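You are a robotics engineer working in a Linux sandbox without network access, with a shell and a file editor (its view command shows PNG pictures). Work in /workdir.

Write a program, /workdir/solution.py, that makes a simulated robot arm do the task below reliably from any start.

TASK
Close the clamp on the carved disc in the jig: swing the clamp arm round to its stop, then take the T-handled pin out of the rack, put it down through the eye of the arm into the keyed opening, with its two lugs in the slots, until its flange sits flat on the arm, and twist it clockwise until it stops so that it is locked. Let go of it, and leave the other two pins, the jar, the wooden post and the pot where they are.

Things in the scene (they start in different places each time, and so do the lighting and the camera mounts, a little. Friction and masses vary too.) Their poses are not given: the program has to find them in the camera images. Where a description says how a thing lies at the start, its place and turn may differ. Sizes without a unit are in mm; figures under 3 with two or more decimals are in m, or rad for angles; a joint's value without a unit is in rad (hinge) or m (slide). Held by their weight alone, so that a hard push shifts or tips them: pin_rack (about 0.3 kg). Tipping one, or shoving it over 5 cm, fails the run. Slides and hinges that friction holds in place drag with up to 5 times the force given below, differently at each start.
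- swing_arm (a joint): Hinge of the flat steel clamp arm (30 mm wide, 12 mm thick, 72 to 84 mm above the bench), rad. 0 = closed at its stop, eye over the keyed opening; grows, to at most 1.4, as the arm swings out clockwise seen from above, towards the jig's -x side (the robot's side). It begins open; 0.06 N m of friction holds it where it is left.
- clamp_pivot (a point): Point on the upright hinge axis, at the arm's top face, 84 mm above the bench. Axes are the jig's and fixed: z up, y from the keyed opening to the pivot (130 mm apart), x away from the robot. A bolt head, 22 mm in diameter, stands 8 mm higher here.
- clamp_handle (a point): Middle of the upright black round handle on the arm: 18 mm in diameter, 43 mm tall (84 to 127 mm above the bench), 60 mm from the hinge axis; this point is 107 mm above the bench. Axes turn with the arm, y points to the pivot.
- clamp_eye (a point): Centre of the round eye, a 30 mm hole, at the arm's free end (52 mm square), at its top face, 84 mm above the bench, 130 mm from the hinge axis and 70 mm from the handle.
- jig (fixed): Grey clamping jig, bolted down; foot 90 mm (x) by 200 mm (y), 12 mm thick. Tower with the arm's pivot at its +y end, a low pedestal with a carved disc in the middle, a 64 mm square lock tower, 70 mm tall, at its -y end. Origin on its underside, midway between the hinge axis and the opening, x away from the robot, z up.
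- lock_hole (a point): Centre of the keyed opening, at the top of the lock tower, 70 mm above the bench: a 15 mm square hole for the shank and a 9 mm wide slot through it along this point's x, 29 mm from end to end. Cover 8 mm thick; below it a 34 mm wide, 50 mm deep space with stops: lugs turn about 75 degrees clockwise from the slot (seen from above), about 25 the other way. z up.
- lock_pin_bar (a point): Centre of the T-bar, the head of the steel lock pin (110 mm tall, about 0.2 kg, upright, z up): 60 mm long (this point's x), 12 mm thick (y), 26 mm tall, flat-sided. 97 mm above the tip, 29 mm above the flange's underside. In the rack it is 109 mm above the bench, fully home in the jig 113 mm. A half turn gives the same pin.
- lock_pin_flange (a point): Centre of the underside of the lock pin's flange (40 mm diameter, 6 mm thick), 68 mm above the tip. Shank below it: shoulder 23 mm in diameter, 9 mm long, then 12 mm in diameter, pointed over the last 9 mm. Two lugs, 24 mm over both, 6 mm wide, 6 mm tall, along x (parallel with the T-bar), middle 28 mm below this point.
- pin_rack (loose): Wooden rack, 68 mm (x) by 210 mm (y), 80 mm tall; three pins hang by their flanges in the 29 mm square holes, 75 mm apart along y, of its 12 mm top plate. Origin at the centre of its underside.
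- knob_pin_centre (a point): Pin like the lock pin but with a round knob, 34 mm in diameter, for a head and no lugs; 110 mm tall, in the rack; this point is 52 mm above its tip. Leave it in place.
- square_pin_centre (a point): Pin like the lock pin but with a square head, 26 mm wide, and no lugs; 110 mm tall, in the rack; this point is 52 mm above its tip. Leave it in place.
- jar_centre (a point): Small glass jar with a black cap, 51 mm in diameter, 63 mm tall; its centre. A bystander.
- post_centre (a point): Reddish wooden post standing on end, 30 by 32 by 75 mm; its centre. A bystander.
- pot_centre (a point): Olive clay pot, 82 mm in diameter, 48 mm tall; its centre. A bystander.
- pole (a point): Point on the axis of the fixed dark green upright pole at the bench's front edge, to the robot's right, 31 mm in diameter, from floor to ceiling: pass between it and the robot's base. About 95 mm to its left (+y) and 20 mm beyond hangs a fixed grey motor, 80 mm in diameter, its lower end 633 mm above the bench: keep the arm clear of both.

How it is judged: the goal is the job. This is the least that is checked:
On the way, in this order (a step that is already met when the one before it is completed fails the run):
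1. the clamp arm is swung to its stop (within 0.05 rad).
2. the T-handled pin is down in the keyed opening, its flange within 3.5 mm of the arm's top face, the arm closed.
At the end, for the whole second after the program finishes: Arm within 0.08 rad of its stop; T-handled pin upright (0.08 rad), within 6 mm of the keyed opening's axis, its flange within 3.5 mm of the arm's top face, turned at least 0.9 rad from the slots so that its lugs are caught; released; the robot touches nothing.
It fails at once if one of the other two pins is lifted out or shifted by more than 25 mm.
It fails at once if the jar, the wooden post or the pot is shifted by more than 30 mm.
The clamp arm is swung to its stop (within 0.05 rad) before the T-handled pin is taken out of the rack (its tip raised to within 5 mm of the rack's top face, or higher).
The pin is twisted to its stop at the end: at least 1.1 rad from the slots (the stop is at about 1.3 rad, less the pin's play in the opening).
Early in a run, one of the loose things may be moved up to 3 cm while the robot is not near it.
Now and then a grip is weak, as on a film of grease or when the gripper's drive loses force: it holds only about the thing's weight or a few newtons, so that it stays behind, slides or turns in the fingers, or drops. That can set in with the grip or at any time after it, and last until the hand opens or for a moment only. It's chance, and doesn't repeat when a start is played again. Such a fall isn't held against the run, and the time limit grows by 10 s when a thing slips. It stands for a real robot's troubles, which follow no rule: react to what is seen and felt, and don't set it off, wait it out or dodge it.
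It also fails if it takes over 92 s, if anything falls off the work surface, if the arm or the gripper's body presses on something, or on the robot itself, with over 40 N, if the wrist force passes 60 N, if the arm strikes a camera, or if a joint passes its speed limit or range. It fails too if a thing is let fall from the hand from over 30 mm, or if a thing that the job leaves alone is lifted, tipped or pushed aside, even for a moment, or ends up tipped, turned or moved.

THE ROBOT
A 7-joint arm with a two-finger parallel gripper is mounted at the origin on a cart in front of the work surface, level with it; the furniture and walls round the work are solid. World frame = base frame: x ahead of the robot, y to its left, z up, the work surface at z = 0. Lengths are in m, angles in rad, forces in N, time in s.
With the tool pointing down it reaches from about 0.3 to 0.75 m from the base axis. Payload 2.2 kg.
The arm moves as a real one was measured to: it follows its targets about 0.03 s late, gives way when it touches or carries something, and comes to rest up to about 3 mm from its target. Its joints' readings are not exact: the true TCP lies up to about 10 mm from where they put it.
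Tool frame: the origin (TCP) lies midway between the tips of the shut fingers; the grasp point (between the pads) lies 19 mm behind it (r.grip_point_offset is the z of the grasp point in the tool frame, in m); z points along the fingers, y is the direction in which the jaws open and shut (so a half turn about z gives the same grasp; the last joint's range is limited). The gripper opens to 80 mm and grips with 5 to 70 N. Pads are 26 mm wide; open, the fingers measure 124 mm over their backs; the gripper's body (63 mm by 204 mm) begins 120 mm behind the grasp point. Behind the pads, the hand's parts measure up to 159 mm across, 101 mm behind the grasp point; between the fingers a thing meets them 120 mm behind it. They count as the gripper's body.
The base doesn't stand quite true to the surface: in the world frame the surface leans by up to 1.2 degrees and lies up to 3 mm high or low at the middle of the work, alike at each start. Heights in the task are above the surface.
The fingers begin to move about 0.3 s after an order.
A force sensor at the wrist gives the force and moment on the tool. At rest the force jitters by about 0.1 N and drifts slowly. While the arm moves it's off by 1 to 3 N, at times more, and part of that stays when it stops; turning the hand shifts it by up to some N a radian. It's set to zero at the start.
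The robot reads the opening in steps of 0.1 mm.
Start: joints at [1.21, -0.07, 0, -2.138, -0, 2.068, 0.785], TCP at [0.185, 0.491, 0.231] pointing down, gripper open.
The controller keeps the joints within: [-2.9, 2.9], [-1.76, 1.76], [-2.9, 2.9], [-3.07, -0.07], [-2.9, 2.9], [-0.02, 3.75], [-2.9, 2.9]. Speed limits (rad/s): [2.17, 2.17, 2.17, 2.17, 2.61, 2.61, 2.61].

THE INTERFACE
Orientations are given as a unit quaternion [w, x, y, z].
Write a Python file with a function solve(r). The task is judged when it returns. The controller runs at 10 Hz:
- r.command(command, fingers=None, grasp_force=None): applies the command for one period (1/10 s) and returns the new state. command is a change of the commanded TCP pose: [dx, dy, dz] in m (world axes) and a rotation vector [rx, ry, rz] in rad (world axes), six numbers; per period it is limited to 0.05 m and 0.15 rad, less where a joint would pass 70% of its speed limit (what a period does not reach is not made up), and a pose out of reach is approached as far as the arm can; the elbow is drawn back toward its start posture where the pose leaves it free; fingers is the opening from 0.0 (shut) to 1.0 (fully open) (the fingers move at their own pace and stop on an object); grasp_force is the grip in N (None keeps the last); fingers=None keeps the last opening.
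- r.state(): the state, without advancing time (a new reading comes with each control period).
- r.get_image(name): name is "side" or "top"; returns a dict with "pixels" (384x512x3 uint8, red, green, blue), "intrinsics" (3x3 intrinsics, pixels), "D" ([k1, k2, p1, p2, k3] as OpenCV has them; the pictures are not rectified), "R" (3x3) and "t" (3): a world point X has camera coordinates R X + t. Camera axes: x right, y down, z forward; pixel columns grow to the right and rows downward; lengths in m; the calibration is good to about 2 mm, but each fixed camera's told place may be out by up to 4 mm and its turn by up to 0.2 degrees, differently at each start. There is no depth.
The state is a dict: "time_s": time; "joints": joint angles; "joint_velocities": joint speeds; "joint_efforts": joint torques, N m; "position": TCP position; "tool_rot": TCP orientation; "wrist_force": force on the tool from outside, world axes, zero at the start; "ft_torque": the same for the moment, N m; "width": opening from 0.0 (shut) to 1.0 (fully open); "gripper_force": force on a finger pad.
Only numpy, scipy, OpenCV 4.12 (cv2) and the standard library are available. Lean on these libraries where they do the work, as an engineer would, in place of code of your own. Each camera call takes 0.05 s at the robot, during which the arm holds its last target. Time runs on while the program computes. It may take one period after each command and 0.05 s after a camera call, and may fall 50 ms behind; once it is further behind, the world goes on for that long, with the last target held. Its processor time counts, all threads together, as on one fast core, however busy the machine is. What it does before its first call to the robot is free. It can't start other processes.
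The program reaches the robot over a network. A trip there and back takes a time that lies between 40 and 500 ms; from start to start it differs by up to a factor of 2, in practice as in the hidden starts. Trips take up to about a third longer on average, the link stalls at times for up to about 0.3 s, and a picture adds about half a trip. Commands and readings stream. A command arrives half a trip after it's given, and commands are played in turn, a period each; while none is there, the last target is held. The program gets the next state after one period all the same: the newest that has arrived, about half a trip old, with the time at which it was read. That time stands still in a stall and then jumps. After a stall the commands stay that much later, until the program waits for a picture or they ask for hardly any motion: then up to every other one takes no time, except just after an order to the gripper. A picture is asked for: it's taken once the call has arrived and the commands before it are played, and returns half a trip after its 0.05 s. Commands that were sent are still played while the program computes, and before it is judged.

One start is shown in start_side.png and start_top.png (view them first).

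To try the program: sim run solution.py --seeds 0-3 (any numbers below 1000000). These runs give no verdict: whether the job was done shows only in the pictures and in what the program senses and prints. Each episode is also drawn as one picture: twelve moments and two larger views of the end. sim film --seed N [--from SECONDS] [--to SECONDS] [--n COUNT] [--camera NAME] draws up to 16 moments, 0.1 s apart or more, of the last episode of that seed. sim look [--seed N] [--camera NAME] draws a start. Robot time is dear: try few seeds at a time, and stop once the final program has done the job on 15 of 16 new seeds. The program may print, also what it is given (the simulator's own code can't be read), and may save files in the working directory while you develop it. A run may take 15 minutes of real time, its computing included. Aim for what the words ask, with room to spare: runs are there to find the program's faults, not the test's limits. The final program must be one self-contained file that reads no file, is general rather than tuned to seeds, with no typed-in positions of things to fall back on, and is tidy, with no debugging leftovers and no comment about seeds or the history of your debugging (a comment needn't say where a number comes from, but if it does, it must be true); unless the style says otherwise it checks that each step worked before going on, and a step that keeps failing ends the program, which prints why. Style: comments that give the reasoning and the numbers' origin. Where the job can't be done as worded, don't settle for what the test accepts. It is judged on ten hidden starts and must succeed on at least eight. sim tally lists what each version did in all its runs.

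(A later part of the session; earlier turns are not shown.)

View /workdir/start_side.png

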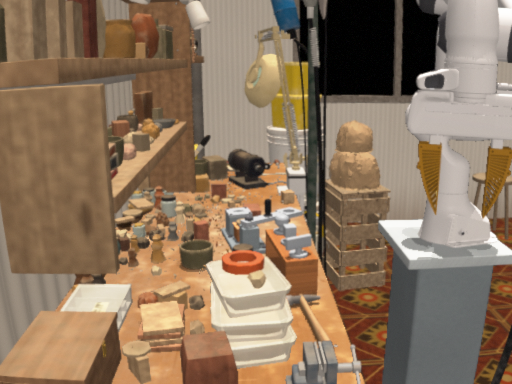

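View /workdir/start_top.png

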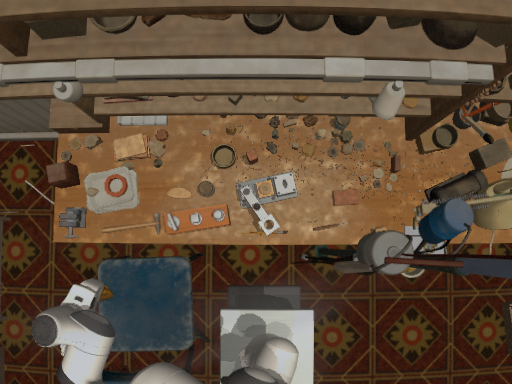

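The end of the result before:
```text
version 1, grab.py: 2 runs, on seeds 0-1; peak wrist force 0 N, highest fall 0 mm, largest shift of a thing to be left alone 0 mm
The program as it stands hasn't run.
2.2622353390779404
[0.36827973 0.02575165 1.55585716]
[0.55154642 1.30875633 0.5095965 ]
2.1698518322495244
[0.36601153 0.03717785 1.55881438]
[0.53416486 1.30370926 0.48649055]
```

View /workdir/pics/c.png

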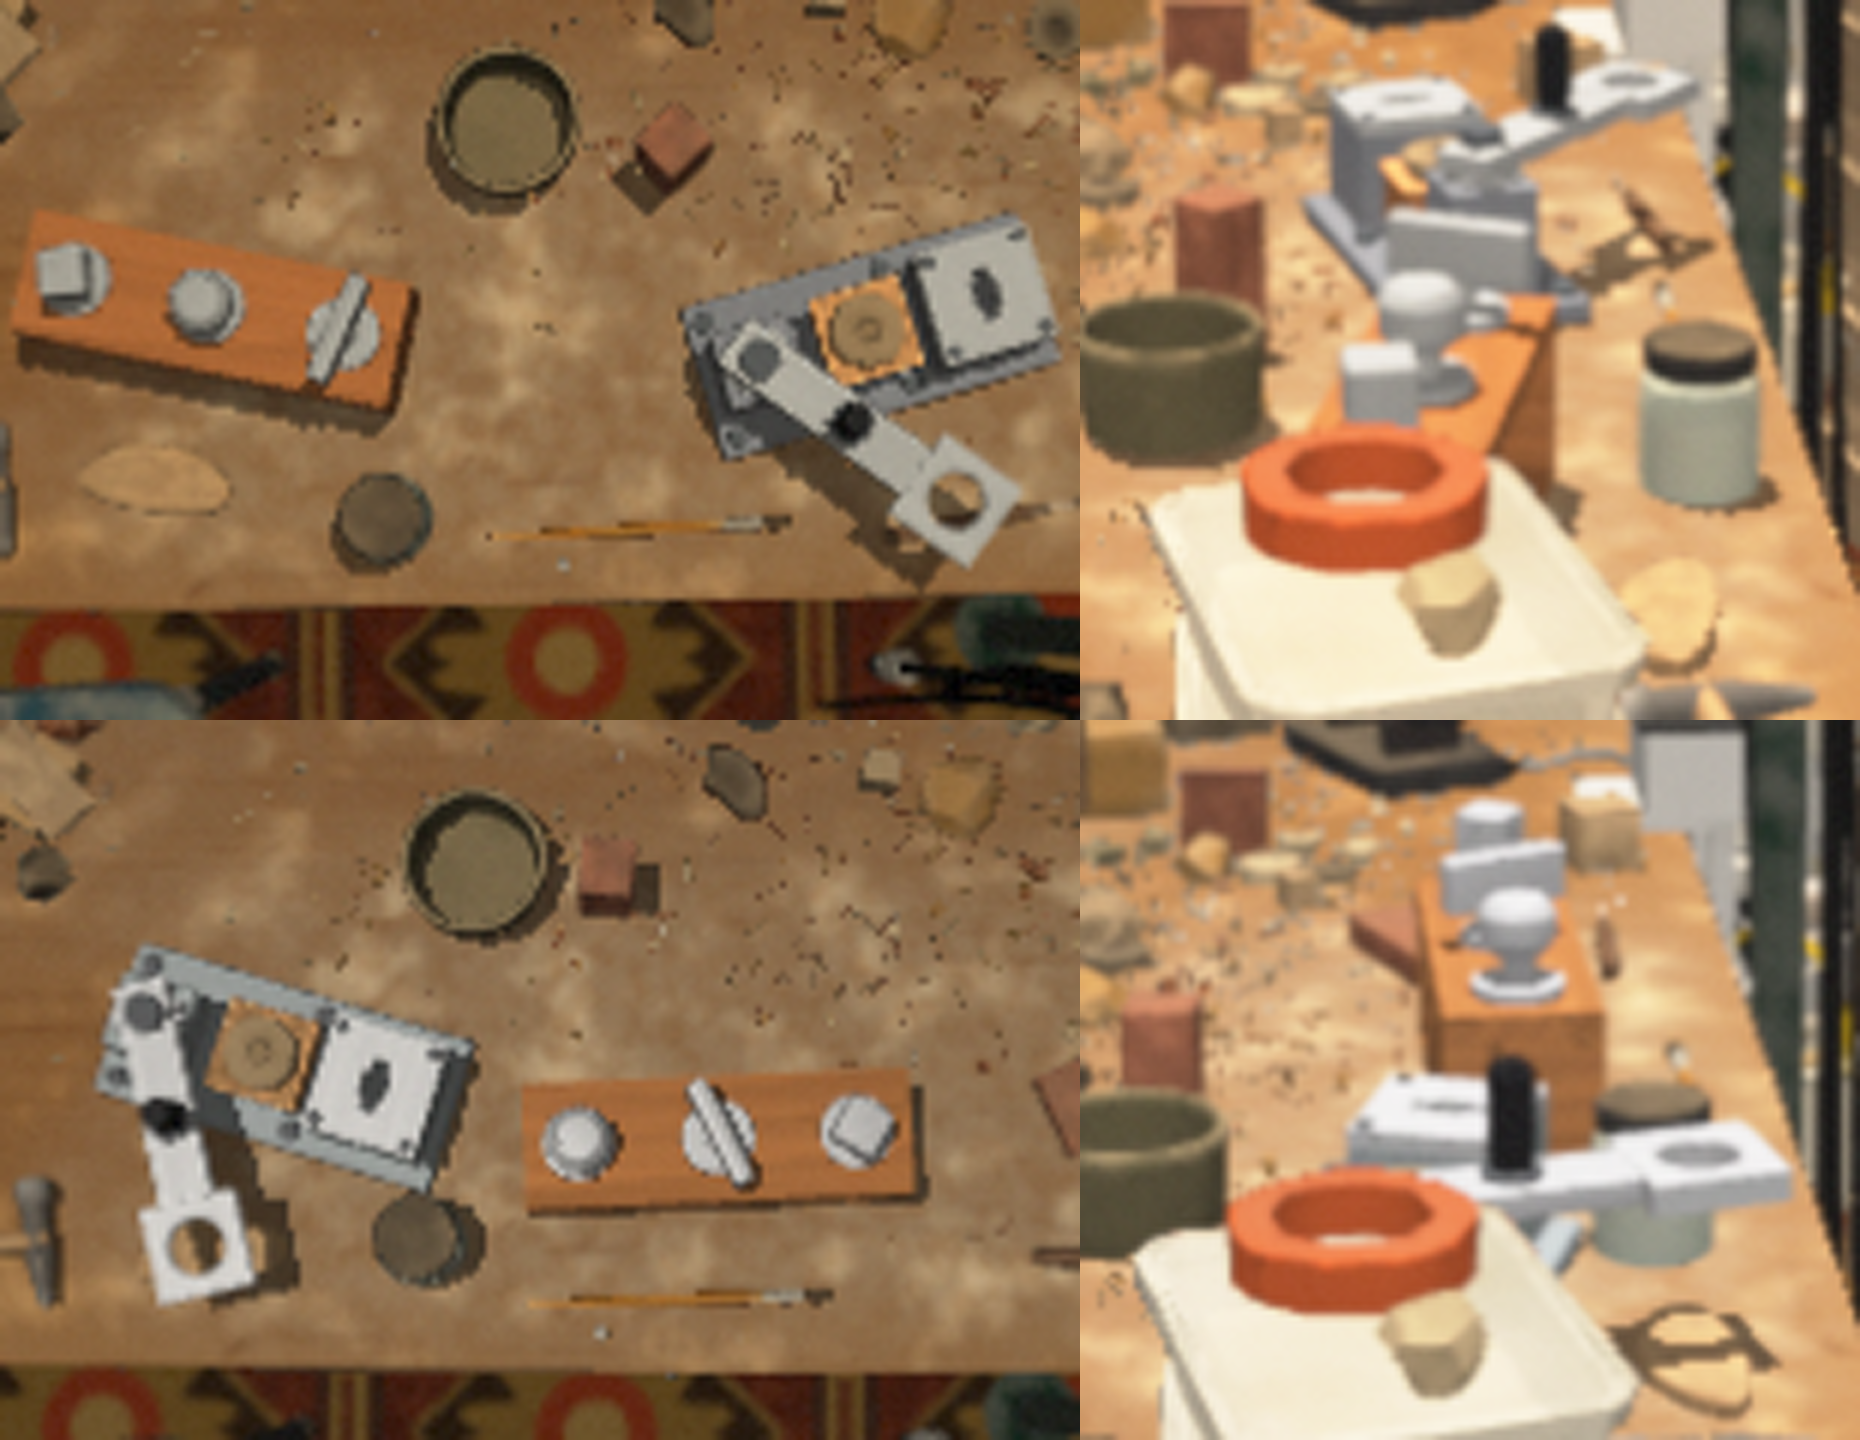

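```bash
cd /workdir; mkdir -p looks; time (for s in $(seq 0 59); do p=$(sim look --seed $s --camera top | awk '{print $2}'); mv $p looks/top_$s.png; done; for s in $(seq 0 11); do p=$(sim look --seed $s --camera side | awk '{print $2}'); mv $p looks/side_$s.png; done)
python3 - <<'E'
import cv2,numpy as np
ims=[cv2.resize(cv2.imread(f'looks/top_{s}.png')[125:265,135:365],None,fx=2,fy=2,interpolation=cv2.INTER_CUBIC) for s in range(24)]
print(cv2.imread('looks/top_0.png').shape)
cv2.imwrite('pics/c.png',np.vstack([np.hstack(ims[i:i+4]) for i in range(0,24,4)]))
cv2.imwrite('pics/d.png',np.vstack([cv2.resize(cv2.imread(f'looks/{n}_0.png'),None,fx=2.5,fy=2.5,interpolation=cv2.INTER_CUBIC) for n in ('top','side')]))
E
sim look --camera foo
```

View /workdir/pics/c.png

View /workdir/pics/d.png

```text
(384, 512, 3)

real	3m44.032s
user	0m2.097s
sys	0m0.621s
refused: cameras: side, top
```

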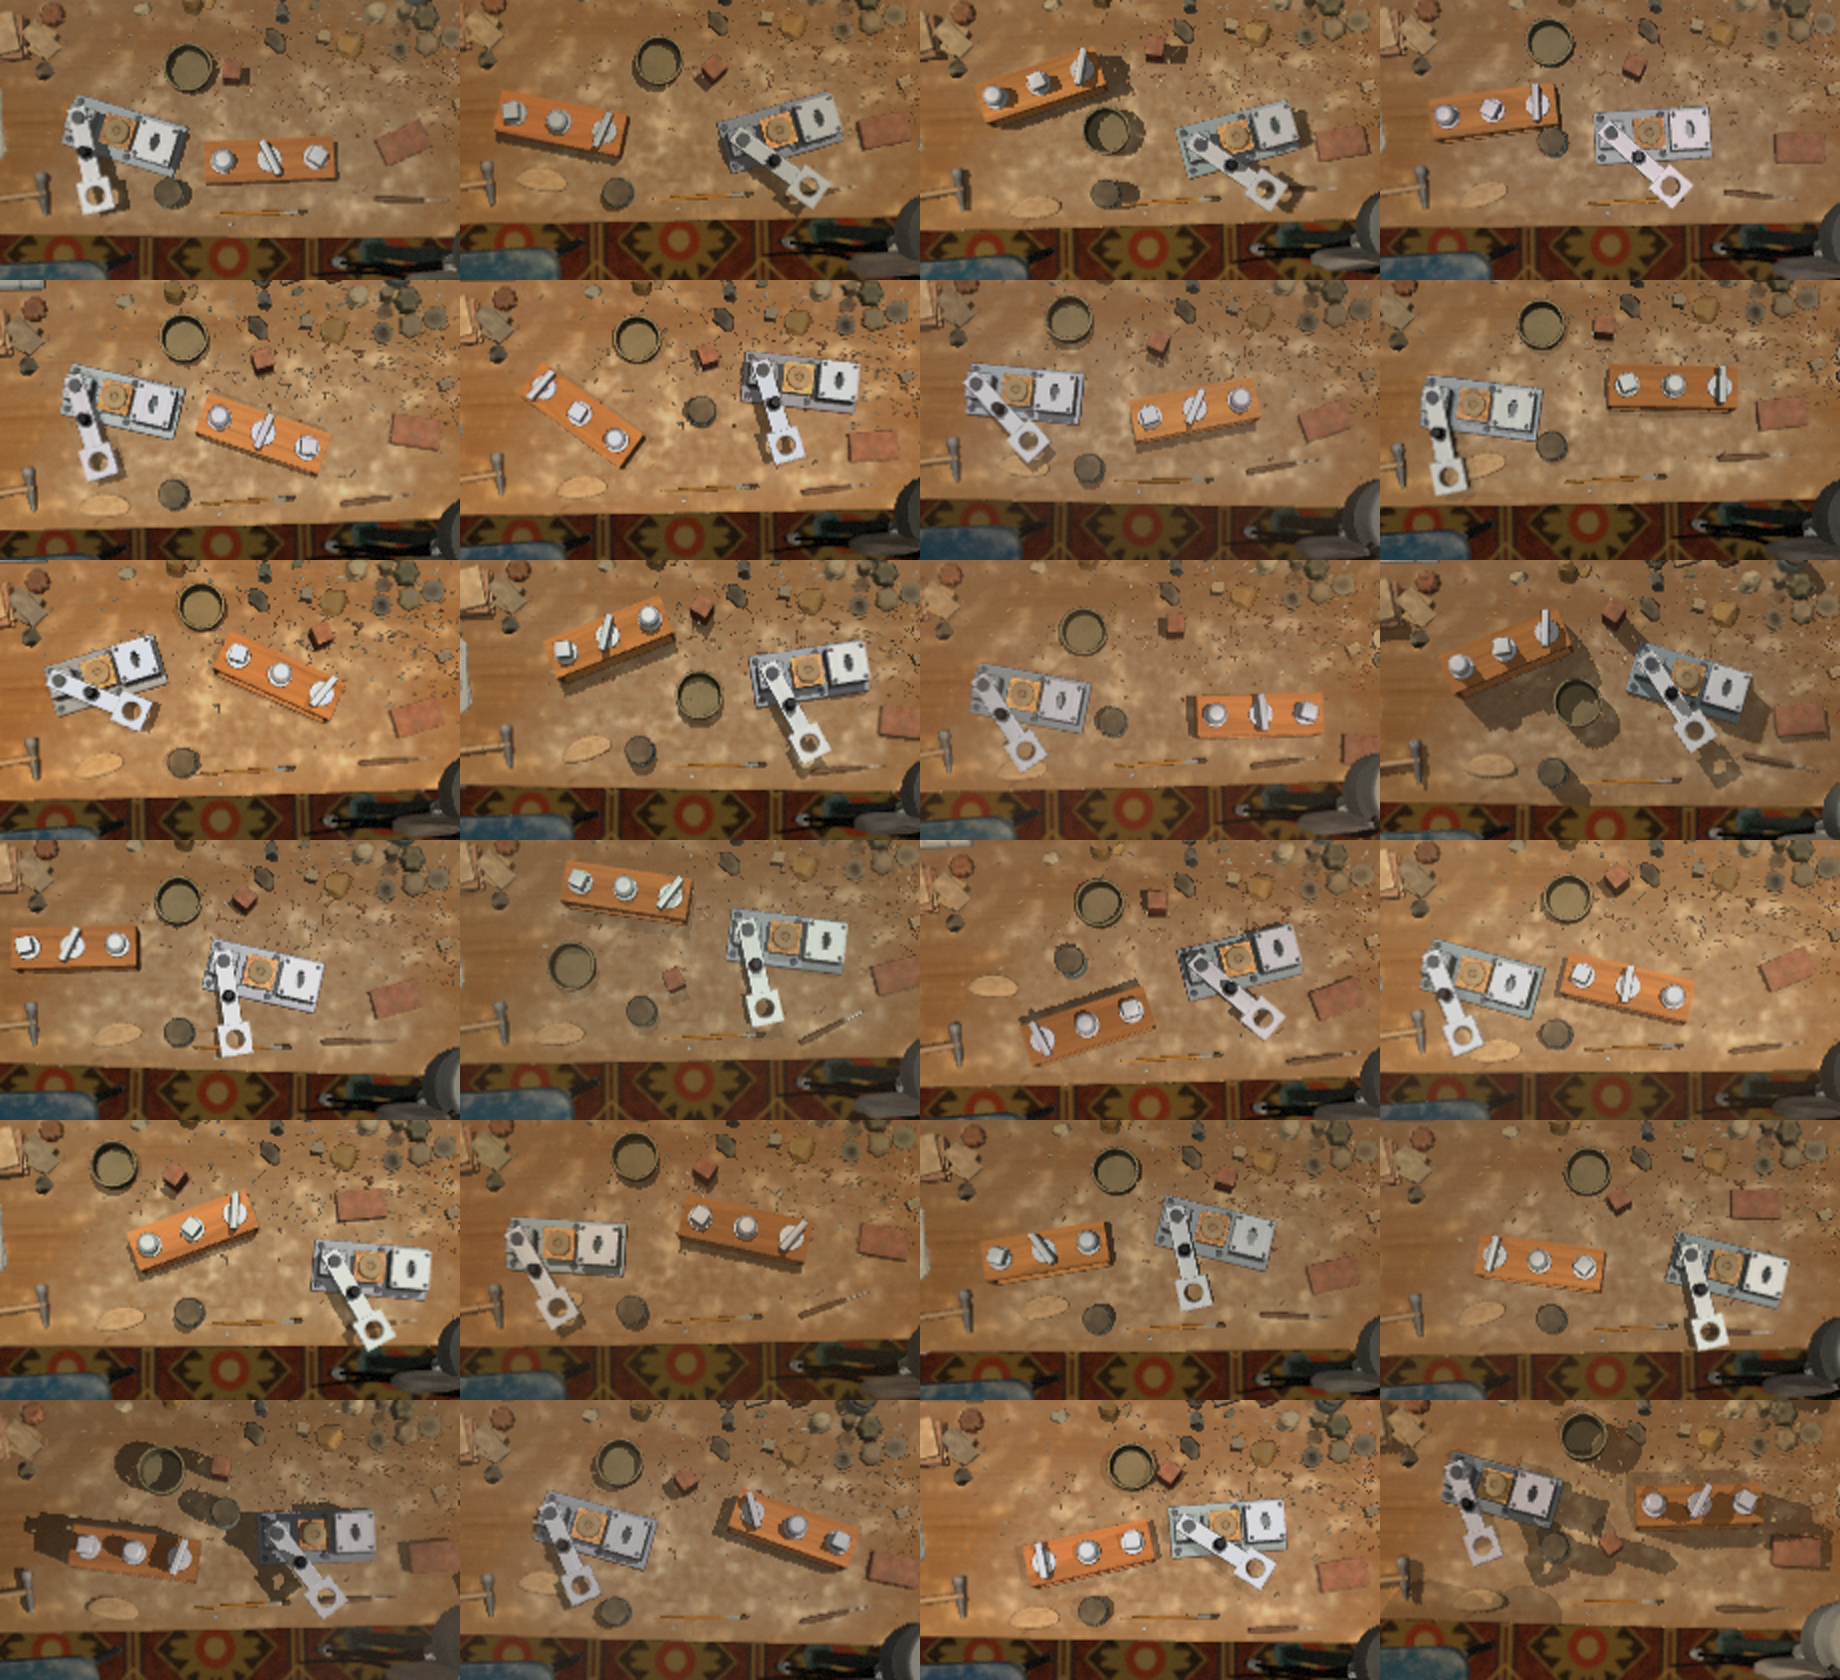

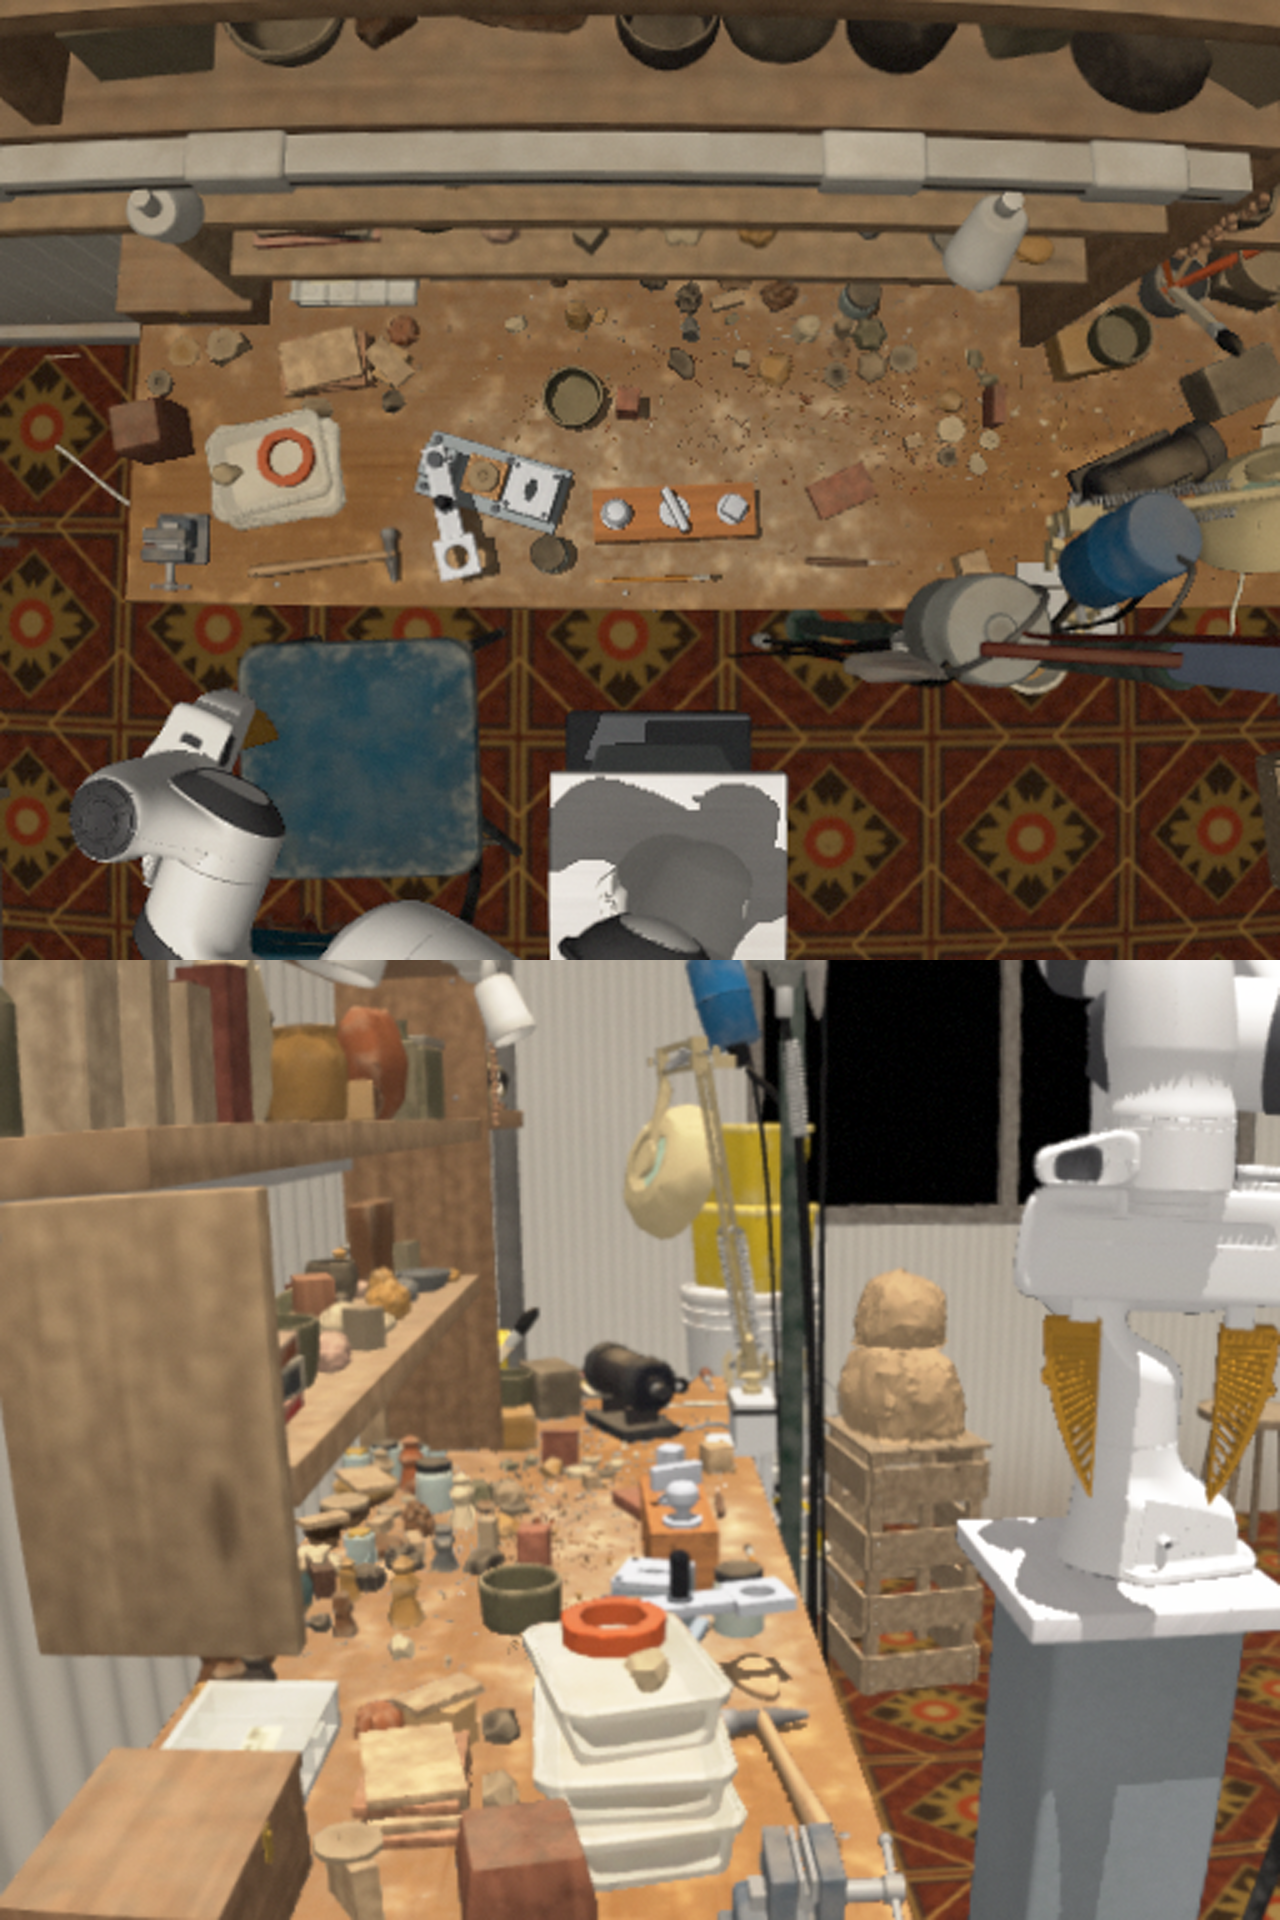

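```bash
cd /workdir; cat > vis.py <<'E'
import cv2
import numpy as np
from scipy.optimize import least_squares

ARM_TOP = 0.084
TOWER_TOP = 0.070
HANDLE_TOP = 0.127
HANDLE_RADIUS = 0.009
PIVOT_TO_HANDLE = 0.060
PIVOT_TO_EYE = 0.130
RACK_TOP = 0.080
RACK_PITCH = 0.075

class Failure(Exception):
    """A step that cannot be made to work; the message says why."""

def turn(angle):
    """2-D rotation matrix; its columns are the turned x and y axes."""
    c, s = np.cos(angle), np.sin(angle)
    return np.array([[c, -s], [s, c]])

class Picture:
    """A camera picture with its calibration."""

    def __init__(self, shot):
        self.rgb = shot["pixels"].astype(np.float32)
        self.K, self.D, self.R, self.t = (np.asarray(shot[k], float) for k in ("intrinsics", "D", "R", "t"))
        self.centre = -self.R.T @ self.t

    def project(self, points):
        points = np.asarray(points, float).reshape(-1, 3)
        return cv2.projectPoints(points, cv2.Rodrigues(self.R)[0], self.t, self.K, self.D)[0][:, 0]

    def rays(self, pixels):
        flat = cv2.undistortPoints(np.asarray(pixels, float).reshape(-1, 1, 2), self.K, self.D)[:, 0]
        return np.c_[flat, np.ones(len(flat))] @ self.R

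    def plan(self, height):
        """The bench resampled on the level plane at this height: columns along x, rows along y."""
        cell_to_camera = np.c_[self.R[:, :2] * CELL, self.R @ [*BENCH_LOW, height] + self.t]
        size = tuple(int(n) for n in (BENCH_HIGH - BENCH_LOW) / CELL)
        maps = cv2.initUndistortRectifyMap(self.K, self.D, np.linalg.inv(cell_to_camera), np.eye(3), size, cv2.CV_32FC1)
        return cv2.remap(self.rgb, *maps, cv2.INTER_LINEAR)

    def patch(self, *outlines):
        """Rays and colours of the pixels inside the convex hulls of the given sets of world points."""
        mask = np.zeros(self.rgb.shape[:2], np.uint8)
        for outline in outlines:
            cv2.fillConvexPoly(mask, cv2.convexHull(np.round(self.project(outline)).astype(np.int32)), 1)
        rows, columns = np.nonzero(mask)
        return self.rays(np.c_[columns, rows]), self.rgb[rows, columns]

    def on_level(self, rays, height):
        return self.centre[:2] + rays[:, :2] * ((height - self.centre[2]) / rays[:, 2:])

CELL = 0.003
BENCH_LOW, BENCH_HIGH = np.array([0.22, -0.45]), np.array([0.76, 0.45])
EDGE_BLUR = 0.0016

def greyness(rgb):
    """1 on steel, 0 on wood: blue/red is about 1 on the first and 0.3 to 0.55 on the second, lit or shaded."""
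    return np.clip((rgb[..., 2] / (rgb[..., 0] + 8) - 0.55) / 0.25, 0, 1)

def fill(distance):
    return 0.5 - 0.5 * np.tanh(distance / EDGE_BLUR)

def disc(p, radius, x=0.0, y=0.0):
    return fill(np.hypot(p[..., 0] - x, p[..., 1] - y) - radius)

def box(p, size_x, size_y, x=0.0, y=0.0):
    return fill(abs(p[..., 0] - x) - size_x / 2) * fill(abs(p[..., 1] - y) - size_y / 2)

def corners(origin, yaw, xs, ys, height):
    return [[*(origin + turn(yaw) @ [x, y]), height] for x in xs for y in ys]

def search(plan, pattern, reach, yaws):
    """Best (score, xy, yaw) for a pattern of weights."""
    n = int(reach / CELL)
    grid = np.stack(np.meshgrid(*[np.arange(-n, n + 1) * CELL] * 2), -1)
    found = []
    for yaw in yaws:
        inside, outside = pattern(grid @ turn(yaw))
        kernel = (inside / inside.sum() - outside / outside.sum()).astype(np.float32)
        _, score, _, cell = cv2.minMaxLoc(cv2.filter2D(plan, -1, kernel, borderType=cv2.BORDER_CONSTANT))
        found.append((score, BENCH_LOW + CELL * np.array(cell), yaw))
    return max(found, key=lambda f: f[0])

def mismatch(layers, colours):
    """Colour error left when the layers (nearest the camera first) each get their best flat colour."""
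    shares, rest = [], np.ones(len(colours))
    for layer in layers:
        shares.append(rest * layer)
        rest = rest * (1 - layer)
    shares = np.column_stack(shares + [rest])
    paints = np.linalg.solve(shares.T @ shares + 1e-3 * np.eye(shares.shape[1]), shares.T @ colours)
    return (shares @ paints - colours).ravel()

def fit(draw, guess, scale, colours):
    return least_squares(lambda v: mismatch(draw(v), colours), guess, x_scale=scale, loss="soft_l1", f_scale=12, max_nfev=15, ftol=1e-4)

def arm_shape(p):
    """Top face of the clamp arm; p is measured from the pivot in the arm's axes."""
    return np.maximum(box(p, 0.030, 0.130, y=-0.050), box(p, 0.052, 0.052, y=-PIVOT_TO_EYE)) * (1 - disc(p, 0.015, y=-PIVOT_TO_EYE))

def find_jig(picture):
    plan = picture.plan(ARM_TOP)
    steel = greyness(plan) * plan[..., 2]
    def arm_pattern(p):
        p = p - [0, PIVOT_TO_HANDLE]
        handle = disc(p, 0.010, y=-PIVOT_TO_HANDLE)
        inside = arm_shape(p) * (1 - handle) * (1 - disc(p, 0.011))
        outside = box(p, 0.07, 0.115, y=-0.11) * (1 - arm_shape(p)) + 3 * handle + 3 * disc(p, 0.012, y=-PIVOT_TO_EYE)
        return inside, outside
    score, handle, arm_yaw = search(steel, arm_pattern, 0.115, np.arange(-2.2, 0.8, 0.08))
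    pivot = handle + turn(arm_yaw) @ [0, PIVOT_TO_HANDLE]
    grid = BENCH_LOW + CELL * np.stack(np.meshgrid(np.arange(steel.shape[1]), np.arange(steel.shape[0])), -1) - pivot
    near = abs(np.hypot(grid[..., 0], grid[..., 1]) - PIVOT_TO_EYE) < 0.04
    free = steel[near] * (1 - arm_shape(grid[near] @ turn(arm_yaw)))
    yaw = max(arm_yaw + np.arange(0.2, 1.55, 0.03), key=lambda a: free @ box(grid[near] @ turn(a), 0.064, 0.064, y=-PIVOT_TO_EYE))
    return (*fit_jig(picture, pivot, yaw, yaw - arm_yaw), score / np.median(plan[..., 0]))

def fit_jig(picture, pivot, yaw, swing):
    rays, colours = picture.patch(corners(pivot, yaw, (-0.055, 0.055), (-0.175, 0.045), 0.04), corners(pivot, yaw - swing, (-0.036, 0.036), (-0.166, 0), ARM_TOP))
    level = {h: picture.on_level(rays, h) for h in (0.012, 0.03, 0.05, 0.06, TOWER_TOP, 0.074, ARM_TOP, 0.092, 0.105, HANDLE_TOP)}
    def draw(v):
        def jig(h): return (level[h] - v[:2]) @ turn(v[2])
        def arm(h): return (level[h] - v[:2]) @ turn(v[2] - v[3])
        cover = jig(TOWER_TOP) + [0, PIVOT_TO_EYE]
        return [np.max([disc(arm(h), HANDLE_RADIUS, y=-PIVOT_TO_HANDLE) for h in (ARM_TOP, 0.105, HANDLE_TOP)], 0),
                disc(arm(0.092), 0.011), arm_shape(arm(ARM_TOP)), arm_shape(arm(0.074)),
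                np.maximum(box(cover, 0.015, 0.015), box(cover, 0.029, 0.009)), box(cover, 0.064, 0.064),
                np.max([box(jig(h), 0.064, 0.064, y=-PIVOT_TO_EYE) for h in (0.012, 0.03, 0.05)], 0),
                box(jig(0.05), 0.05, 0.05, y=-0.065),
                box(jig(0.06), 0.04, 0.04),
                box(jig(0.012), 0.090, 0.200, y=-0.065)]
    v = fit(draw, [*pivot, yaw, swing], [0.001, 0.001, 0.01, 0.01], colours).x
    return v[:2], v[2], v[3]

def find_rack(picture):
    grey = greyness(picture.plan(0.10))
    def pattern(p):
        heads = sum(disc(p, 0.018, y=k * RACK_PITCH) for k in (-1, 0, 1))
        around = box(p, 0.08, 0.22) * (1 - sum(disc(p, 0.025, y=k * RACK_PITCH) for k in (-1, 0, 1)))
        return heads, around
    return search(grey, pattern, 0.12, np.arange(-np.pi / 2, np.pi / 2, 0.07))

def find_bar(picture, spots):
    """T-bar among spots."""
    found = []
    for spot in spots:
        rays, colours = picture.patch(corners(spot, 0, (-0.04, 0.04), (-0.04, 0.04), 0.11))
        p = picture.on_level(rays, 0.115) - spot
        grey = greyness(colours)
        ring = disc(p, 0.031) * (1 - disc(p, 0.022))
        for yaw in np.arange(-np.pi / 2, np.pi / 2, 0.1):
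            q = p @ turn(yaw)
            ends = [box(q, 0.008, 0.012, x=x) for x in (-0.026, 0.026)]
            found.append((np.mean([grey @ e / e.sum() for e in ends]) - grey @ ring / ring.sum(), spot, yaw))
    return found

def fit_bar(picture, spot, yaw, seat, seat_shape):
    rays, colours = picture.patch(corners(spot, yaw, (-0.04, 0.04), (-0.03, 0.03), seat + 0.025))
    level = [picture.on_level(rays, seat + h) for h in (0.042, 0.029, 0.016, 0.006, 0)]
    ground = seat_shape(level[4])
    def draw(v):
        top, middle, under, flange, rim = ((p - v[:2]) @ turn(v[2]) for p in level)
        flange_top = disc(flange, 0.020)
        return [box(top, 0.060, 0.012), np.maximum(box(middle, 0.060, 0.012), box(under, 0.060, 0.012)),
                flange_top * fill(top[:, 1]), flange_top, disc(rim, 0.02), ground]
    res = fit(draw, [*spot, yaw], [0.001, 0.001, 0.03], colours)
    return res.x[:2], res.x[2]
E
cat > tv.py <<'E'
from vis import *
import pickle,glob,time,sys
cal=pickle.load(open(sorted(glob.glob('data/g_*'))[0],'rb'))['top'][0]
tiles=[]
for s in range(60):
    im=cv2.imread(f'looks/top_{s}.png'); P=Picture(dict(cal,pixels=im[...,::-1]))
    t=time.process_time(); piv,yaw,sw,sc=find_jig(P); t1=time.process_time()
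    rs,c,ry=find_rack(P); spots=[c+turn(ry)@[0,k*.075] for k in(-1,0,1)]
    per=[max(find_bar(P,[q]),key=lambda f:f[0]) for q in spots]
    _,sp,by=max(per,key=lambda f:f[0])
    b,by2=fit_bar(P,sp,by,.08,lambda p:box((p-c)@turn(ry),.068,.21)); t2=time.process_time()
    print(s,piv.round(3),'yaw %.2f sw %.2f sc %.2f | rack %.2f %.2f'%(yaw,sw,sc,rs,ry),np.round([f[0] for f in per],2),b.round(3),'%.2f %.2f t %.2f %.2f'%(by,by2,t1-t,t2-t1))
    Z=5; big=cv2.resize(im,None,fx=Z,fy=Z,interpolation=cv2.INTER_CUBIC)
    def poly(o,a,xs,ys,h):
        q=(P.project(corners(o,a,xs,ys,h))[[0,1,3,2]]+.5)*Z-.5; cv2.polylines(big,[np.int32(q*16)],True,(0,255,0),1,cv2.LINE_AA,4)
    poly(piv,yaw,(-.032,.032),(-.162,-.098),.07);poly(piv,yaw-sw,(-.026,.026),(-.156,-.104),.084);poly(piv,yaw-sw,(-.011,.011),(-.011,.011),.092);poly(b,by2,(-.03,.03),(-.006,.006),.122)
    def cr(p,w,h):
        u=P.project([*p,.08])[0]*Z; return cv2.getRectSubPix(big,(w,h),tuple(np.round(u)))
    tiles.append(np.hstack([cr(piv+turn(yaw-sw/2)@[0,-.08],320,320),cr(b,140,320)]))
for k in range(3): cv2.imwrite(f'pics/v{k}.png',np.vstack([np.hstack(tiles[i:i+4]) for i in range(k*20,k*20+20,4)]))
E
OMP_NUM_THREADS=1 OPENBLAS_NUM_THREADS=1 python3 tv.py
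```

View /workdir/pics/v1.png

```text
0 [0.54  0.287] yaw -0.32 sw 1.03 sc 1.12 | rack 0.95 0.04 [0.03 0.64 0.  ] [ 0.467 -0.022] 0.43 0.45 t 0.18 0.15
1 [ 0.498 -0.044] yaw 0.27 sw 0.91 sc 0.88 | rack 0.93 -0.24 [0.52 0.04 0.1 ] [0.516 0.179] -0.37 -0.42 t 0.16 0.15
2 [ 0.489 -0.037] yaw 0.24 sw 0.85 sc 0.89 | rack 0.93 0.32 [0.59 0.03 0.1 ] [0.616 0.15 ] -0.17 -0.19 t 0.15 0.15
3 [0.51 0.04] yaw 0.04 sw 0.79 sc 1.09 | rack 0.95 0.11 [0.53 0.05 0.11] [0.558 0.157] 0.03 0.01 t 0.17 0.16
4 [0.56  0.292] yaw -0.25 sw 1.03 sc 0.98 | rack 0.94 -0.38 [0.04 0.55 0.01] [ 0.478 -0.012] -0.37 -0.43 t 0.16 0.15
5 [ 0.579 -0.076] yaw -0.14 sw 1.14 sc 1.02 | rack 0.93 -0.66 [0.01 0.01 0.58] [0.557 0.277] -0.77 -0.73 t 0.15 0.15
6 [0.565 0.325] yaw -0.12 sw 0.71 sc 0.97 | rack 0.92 0.18 [0.01 0.52 0.04] [ 0.517 -0.031] -0.37 -0.42 t 0.16 0.15
7 [0.54  0.328] yaw -0.14 sw 1.24 sc 1.01 | rack 0.95 -0.03 [0.63 0.01 0.  ] [ 0.549 -0.138] -0.07 -0.04 t 0.15 0.15
8 [0.535 0.32 ] yaw 0.28 sw 0.68 sc 1.01 | rack 0.95 -0.45 [0.55 0.01 0.09] [ 0.508 -0.107] -0.67 -0.72 t 0.16 0.15
9 [ 0.541 -0.091] yaw 0.12 sw 1.22 sc 1.06 | rack 0.93 0.39 [0.1  0.53 0.03] [0.607 0.173] -0.17 -0.24 t 0.17 0.15
10 [0.529 0.313] yaw -0.21 sw 0.78 sc 0.89 | rack 0.91 0.04 [0.14 0.53 0.01] [ 0.473 -0.137] 0.13 0.07 t 0.16 0.15
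11 [ 0.557 -0.025] yaw -0.31 sw 0.71 sc 0.97 | rack 0.96 0.39 [0.62 0.05 0.06] [0.613 0.142] 0.03 -0.04 t 0.15 0.15
12 [0.532 0.052] yaw -0.25 sw 1.18 sc 1.15 | rack 0.93 -0.03 [0.01 0.57 0.26] [0.559 0.296] -0.47 -0.47 t 0.16 0.15
13 [ 0.579 -0.054] yaw -0.14 sw 1.25 sc 1.15 | rack 0.96 -0.17 [0.68 0.09 0.18] [0.637 0.07 ] -0.67 -0.67 t 0.16 0.15
14 [ 0.521 -0.042] yaw 0.22 sw 0.95 sc 0.96 | rack 0.95 0.32 [0.01 0.   0.52] [0.406 0.215] 0.53 0.46 t 0.16 0.15
15 [0.535 0.327] yaw -0.29 sw 0.90 sc 0.96 | rack 0.96 -0.24 [0.02 0.55 0.  ] [0.489 0.013] -0.17 -0.19 t 0.15 0.14
16 [ 0.495 -0.125] yaw -0.12 sw 0.95 sc 1.00 | rack 0.91 0.32 [0.33 0.   0.02] [0.575 0.032] 0.03 -0.07 t 0.15 0.15
17 [0.538 0.321] yaw -0.08 sw 0.97 sc 0.89 | rack 0.89 -0.24 [0.45 0.   0.01] [ 0.532 -0.123] -0.67 -0.73 t 0.16 0.15
18 [ 0.571 -0.002] yaw -0.27 sw 1.10 sc 1.01 | rack 0.92 0.11 [0.02 0.59 0.16] [0.518 0.212] 0.63 0.64 t 0.15 0.15
19 [ 0.506 -0.088] yaw -0.27 sw 1.08 sc 1.09 | rack 0.91 -0.17 [0.   0.02 0.59] [0.51  0.228] -0.27 -0.27 t 0.16 0.15
20 [ 0.508 -0.034] yaw 0.01 sw 0.94 sc 0.97 | rack 0.95 -0.17 [0.57 0.02 0.1 ] [0.471 0.121] -0.37 -0.37 t 0.15 0.15
21 [0.548 0.269] yaw -0.29 sw 0.87 sc 0.90 | rack 0.91 -0.38 [0.01 0.03 0.41] [ 0.543 -0.061] 0.33 0.23 t 0.15 0.15
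22 [ 0.521 -0.019] yaw 0.05 sw 0.64 sc 1.03 | rack 0.92 0.18 [0.   0.02 0.53] [0.467 0.213] 0.23 0.18 t 0.16 0.15
23 [0.615 0.291] yaw -0.29 sw 0.93 sc 0.93 | rack 0.92 0.04 [0.08 0.55 0.02] [ 0.555 -0.104] -0.57 -0.51 t 0.15 0.15
24 [0.59  0.001] yaw -0.01 sw 1.07 sc 0.96 | rack 0.94 -0.24 [0.04 0.05 0.59] [0.531 0.286] 0.23 0.27 t 0.15 0.14
25 [0.574 0.271] yaw -0.12 sw 0.94 sc 0.92 | rack 0.92 -0.10 [0.16 0.65 0.08] [ 0.572 -0.16 ] -0.27 -0.25 t 0.15 0.15
26 [0.537 0.292] yaw 0.10 sw 1.06 sc 1.07 | rack 0.94 -0.66 [0.03 0.66 0.08] [ 0.46  -0.122] -0.07 -0.09 t 0.16 0.15
27 [ 0.498 -0.022] yaw -0.15 sw 0.61 sc 1.05 | rack 0.92 -0.52 [0.06 0.03 0.58] [0.658 0.175] -0.07 -0.11 t 0.16 0.15
28 [0.538 0.353] yaw -0.28 sw 0.74 sc 1.12 | rack 0.94 0.04 [0.04 0.05 0.69] [0.564 0.104] 0.43 0.46 t 0.16 0.15
29 [ 0.514 -0.052] yaw -0.23 sw 0.79 sc 1.13 | rack 0.95 0.39 [0.01 0.02 0.65] [0.483 0.282] 0.03 0.01 t 0.15 0.15
30 [0.601 0.256] yaw 0.01 sw 0.65 sc 0.99 | rack 0.93 -0.10 [0.46 0.01 0.02] [ 0.472 -0.192] 0.43 0.41 t 0.16 0.15
31 [ 0.547 -0.024] yaw -0.05 sw 0.99 sc 1.16 | rack 0.94 -0.45 [0.06 0.04 0.54] [0.632 0.208] -0.27 -0.23 t 0.17 0.14
32 [ 0.515 -0.017] yaw -0.13 sw 0.60 sc 0.94 | rack 0.95 -0.17 [0.53 0.02 0.06] [0.535 0.09 ] -0.07 -0.07 t 0.16 0.15
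33 [ 0.515 -0.065] yaw -0.17 sw 1.20 sc 0.88 | rack 0.93 -0.31 [0.43 0.01 0.08] [0.491 0.081] -0.67 -0.77 t 0.15 0.14
34 [0.535 0.362] yaw 0.10 sw 1.03 sc 0.95 | rack 0.89 0.18 [0.12 0.57 0.  ] [0.554 0.028] 0.43 0.45 t 0.16 0.15
35 [ 0.525 -0.045] yaw 0.24 sw 0.81 sc 0.87 | rack 0.93 0.25 [0.01 0.5  0.02] [0.541 0.131] 0.83 0.83 t 0.15 0.15
36 [0.531 0.302] yaw -0.08 sw 0.60 sc 0.99 | rack 0.95 0.18 [0.03 0.62 0.  ] [ 0.485 -0.015] 0.33 0.35 t 0.15 0.15
37 [ 0.523 -0.09 ] yaw 0.08 sw 0.84 sc 0.92 | rack 0.95 -0.80 [0.59 0.09 0.16] [0.516 0.12 ] -1.07 -1.12 t 0.15 0.15
38 [0.528 0.348] yaw 0.05 sw 1.01 sc 0.96 | rack 0.95 0.53 [0.57 0.   0.  ] [ 0.569 -0.075] 0.83 0.81 t 0.15 0.15
39 [ 0.577 -0.049] yaw -0.12 sw 0.76 sc 1.07 | rack 0.94 -0.17 [0.   0.02 0.61] [0.541 0.196] -0.47 -0.50 t 0.18 0.15
40 [ 0.508 -0.076] yaw -0.31 sw 0.94 sc 1.03 | rack 0.95 -0.66 [0.01 0.02 0.63] [0.584 0.207] -0.47 -0.48 t 0.16 0.15
41 [0.494 0.267] yaw 0.16 sw 1.09 sc 1.14 | rack 0.95 -0.38 [0.65 0.01 0.  ] [ 0.454 -0.22 ] -0.57 -0.58 t 0.16 0.14
42 [0.529 0.334] yaw 0.06 sw 1.21 sc 1.04 | rack 0.94 -0.03 [0.59 0.02 0.03] [ 0.522 -0.086] 0.13 0.13 t 0.15 0.15
43 [0.509 0.231] yaw 0.21 sw 0.98 sc 0.90 | rack 0.92 -0.31 [0.04 0.03 0.61] [0.603 0.005] -0.57 -0.55 t 0.15 0.14
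44 [0.469 0.279] yaw 0.27 sw 0.65 sc 0.88 | rack 0.92 -0.03 [0.07 0.   0.48] [0.469 0.021] 0.43 0.48 t 0.15 0.14
45 [0.53  0.368] yaw 0.17 sw 1.04 sc 0.78 | rack 0.93 0.39 [0.5  0.01 0.  ] [ 0.572 -0.052] 0.73 0.66 t 0.15 0.14
46 [0.643 0.258] yaw 0.06 sw 0.60 sc 0.98 | rack 0.96 -0.03 [0.11 0.64 0.02] [ 0.53 -0.18] 0.33 0.32 t 0.16 0.14
47 [0.546 0.318] yaw -0.23 sw 0.96 sc 1.16 | rack 0.97 0.39 [0.06 0.02 0.64] [ 0.49  -0.106] 0.43 0.46 t 0.15 0.14
48 [0.475 0.302] yaw 0.11 sw 0.99 sc 0.95 | rack 0.88 -0.17 [0.07 0.   0.36] [0.598 0.088] -0.37 -0.23 t 0.15 0.15
49 [0.523 0.275] yaw 0.02 sw 0.61 sc 0.96 | rack 0.94 0.32 [0.14 0.59 0.02] [ 0.506 -0.16 ] 0.13 0.20 t 0.14 0.15
50 [0.483 0.288] yaw 0.25 sw 0.63 sc 0.98 | rack 0.92 -0.17 [0.65 0.05 0.07] [ 0.545 -0.139] -0.37 -0.37 t 0.15 0.14
51 [0.517 0.008] yaw -0.21 sw 0.74 sc 0.98 | rack 0.94 0.18 [0.05 0.64 0.03] [0.528 0.187] -0.27 -0.27 t 0.15 0.15
52 [ 0.525 -0.029] yaw -0.31 sw 0.85 sc 0.98 | rack 0.96 -0.10 [0.58 0.02 0.08] [0.52  0.072] -0.57 -0.56 t 0.16 0.15
53 [ 0.538 -0.071] yaw 0.22 sw 0.61 sc 1.09 | rack 0.94 -0.38 [0.01 0.59 0.15] [0.554 0.204] -0.27 -0.25 t 0.16 0.16
54 [ 0.527 -0.066] yaw 0.02 sw 0.66 sc 1.02 | rack 0.93 -0.87 [0.01 0.53 0.17] [0.602 0.099] -1.27 -1.30 t 0.16 0.15
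55 [0.541 0.078] yaw -0.17 sw 0.63 sc 1.10 | rack 0.95 0.39 [0.46 0.04 0.16] [0.578 0.179] -0.07 -0.12 t 0.16 0.15
56 [0.525 0.363] yaw 0.14 sw 0.84 sc 0.95 | rack 0.94 0.39 [0.56 0.01 0.05] [ 0.581 -0.036] 0.83 0.86 t 0.17 0.14
57 [0.474 0.224] yaw -0.13 sw 1.20 sc 1.15 | rack 0.95 0.18 [0.55 0.08 0.01] [ 0.569 -0.184] 0.73 0.70 t 0.15 0.14
58 [ 0.574 -0.024] yaw -0.20 sw 1.03 sc 0.96 | rack 0.95 -0.03 [0.   0.03 0.66] [0.548 0.286] 0.63 0.53 t 0.16 0.14
59 [0.525 0.328] yaw -0.19 sw 0.63 sc 1.04 | rack 0.92 0.11 [0.14 0.64 0.  ] [ 0.457 -0.079] 0.03 -0.02 t 0.15 0.14
```

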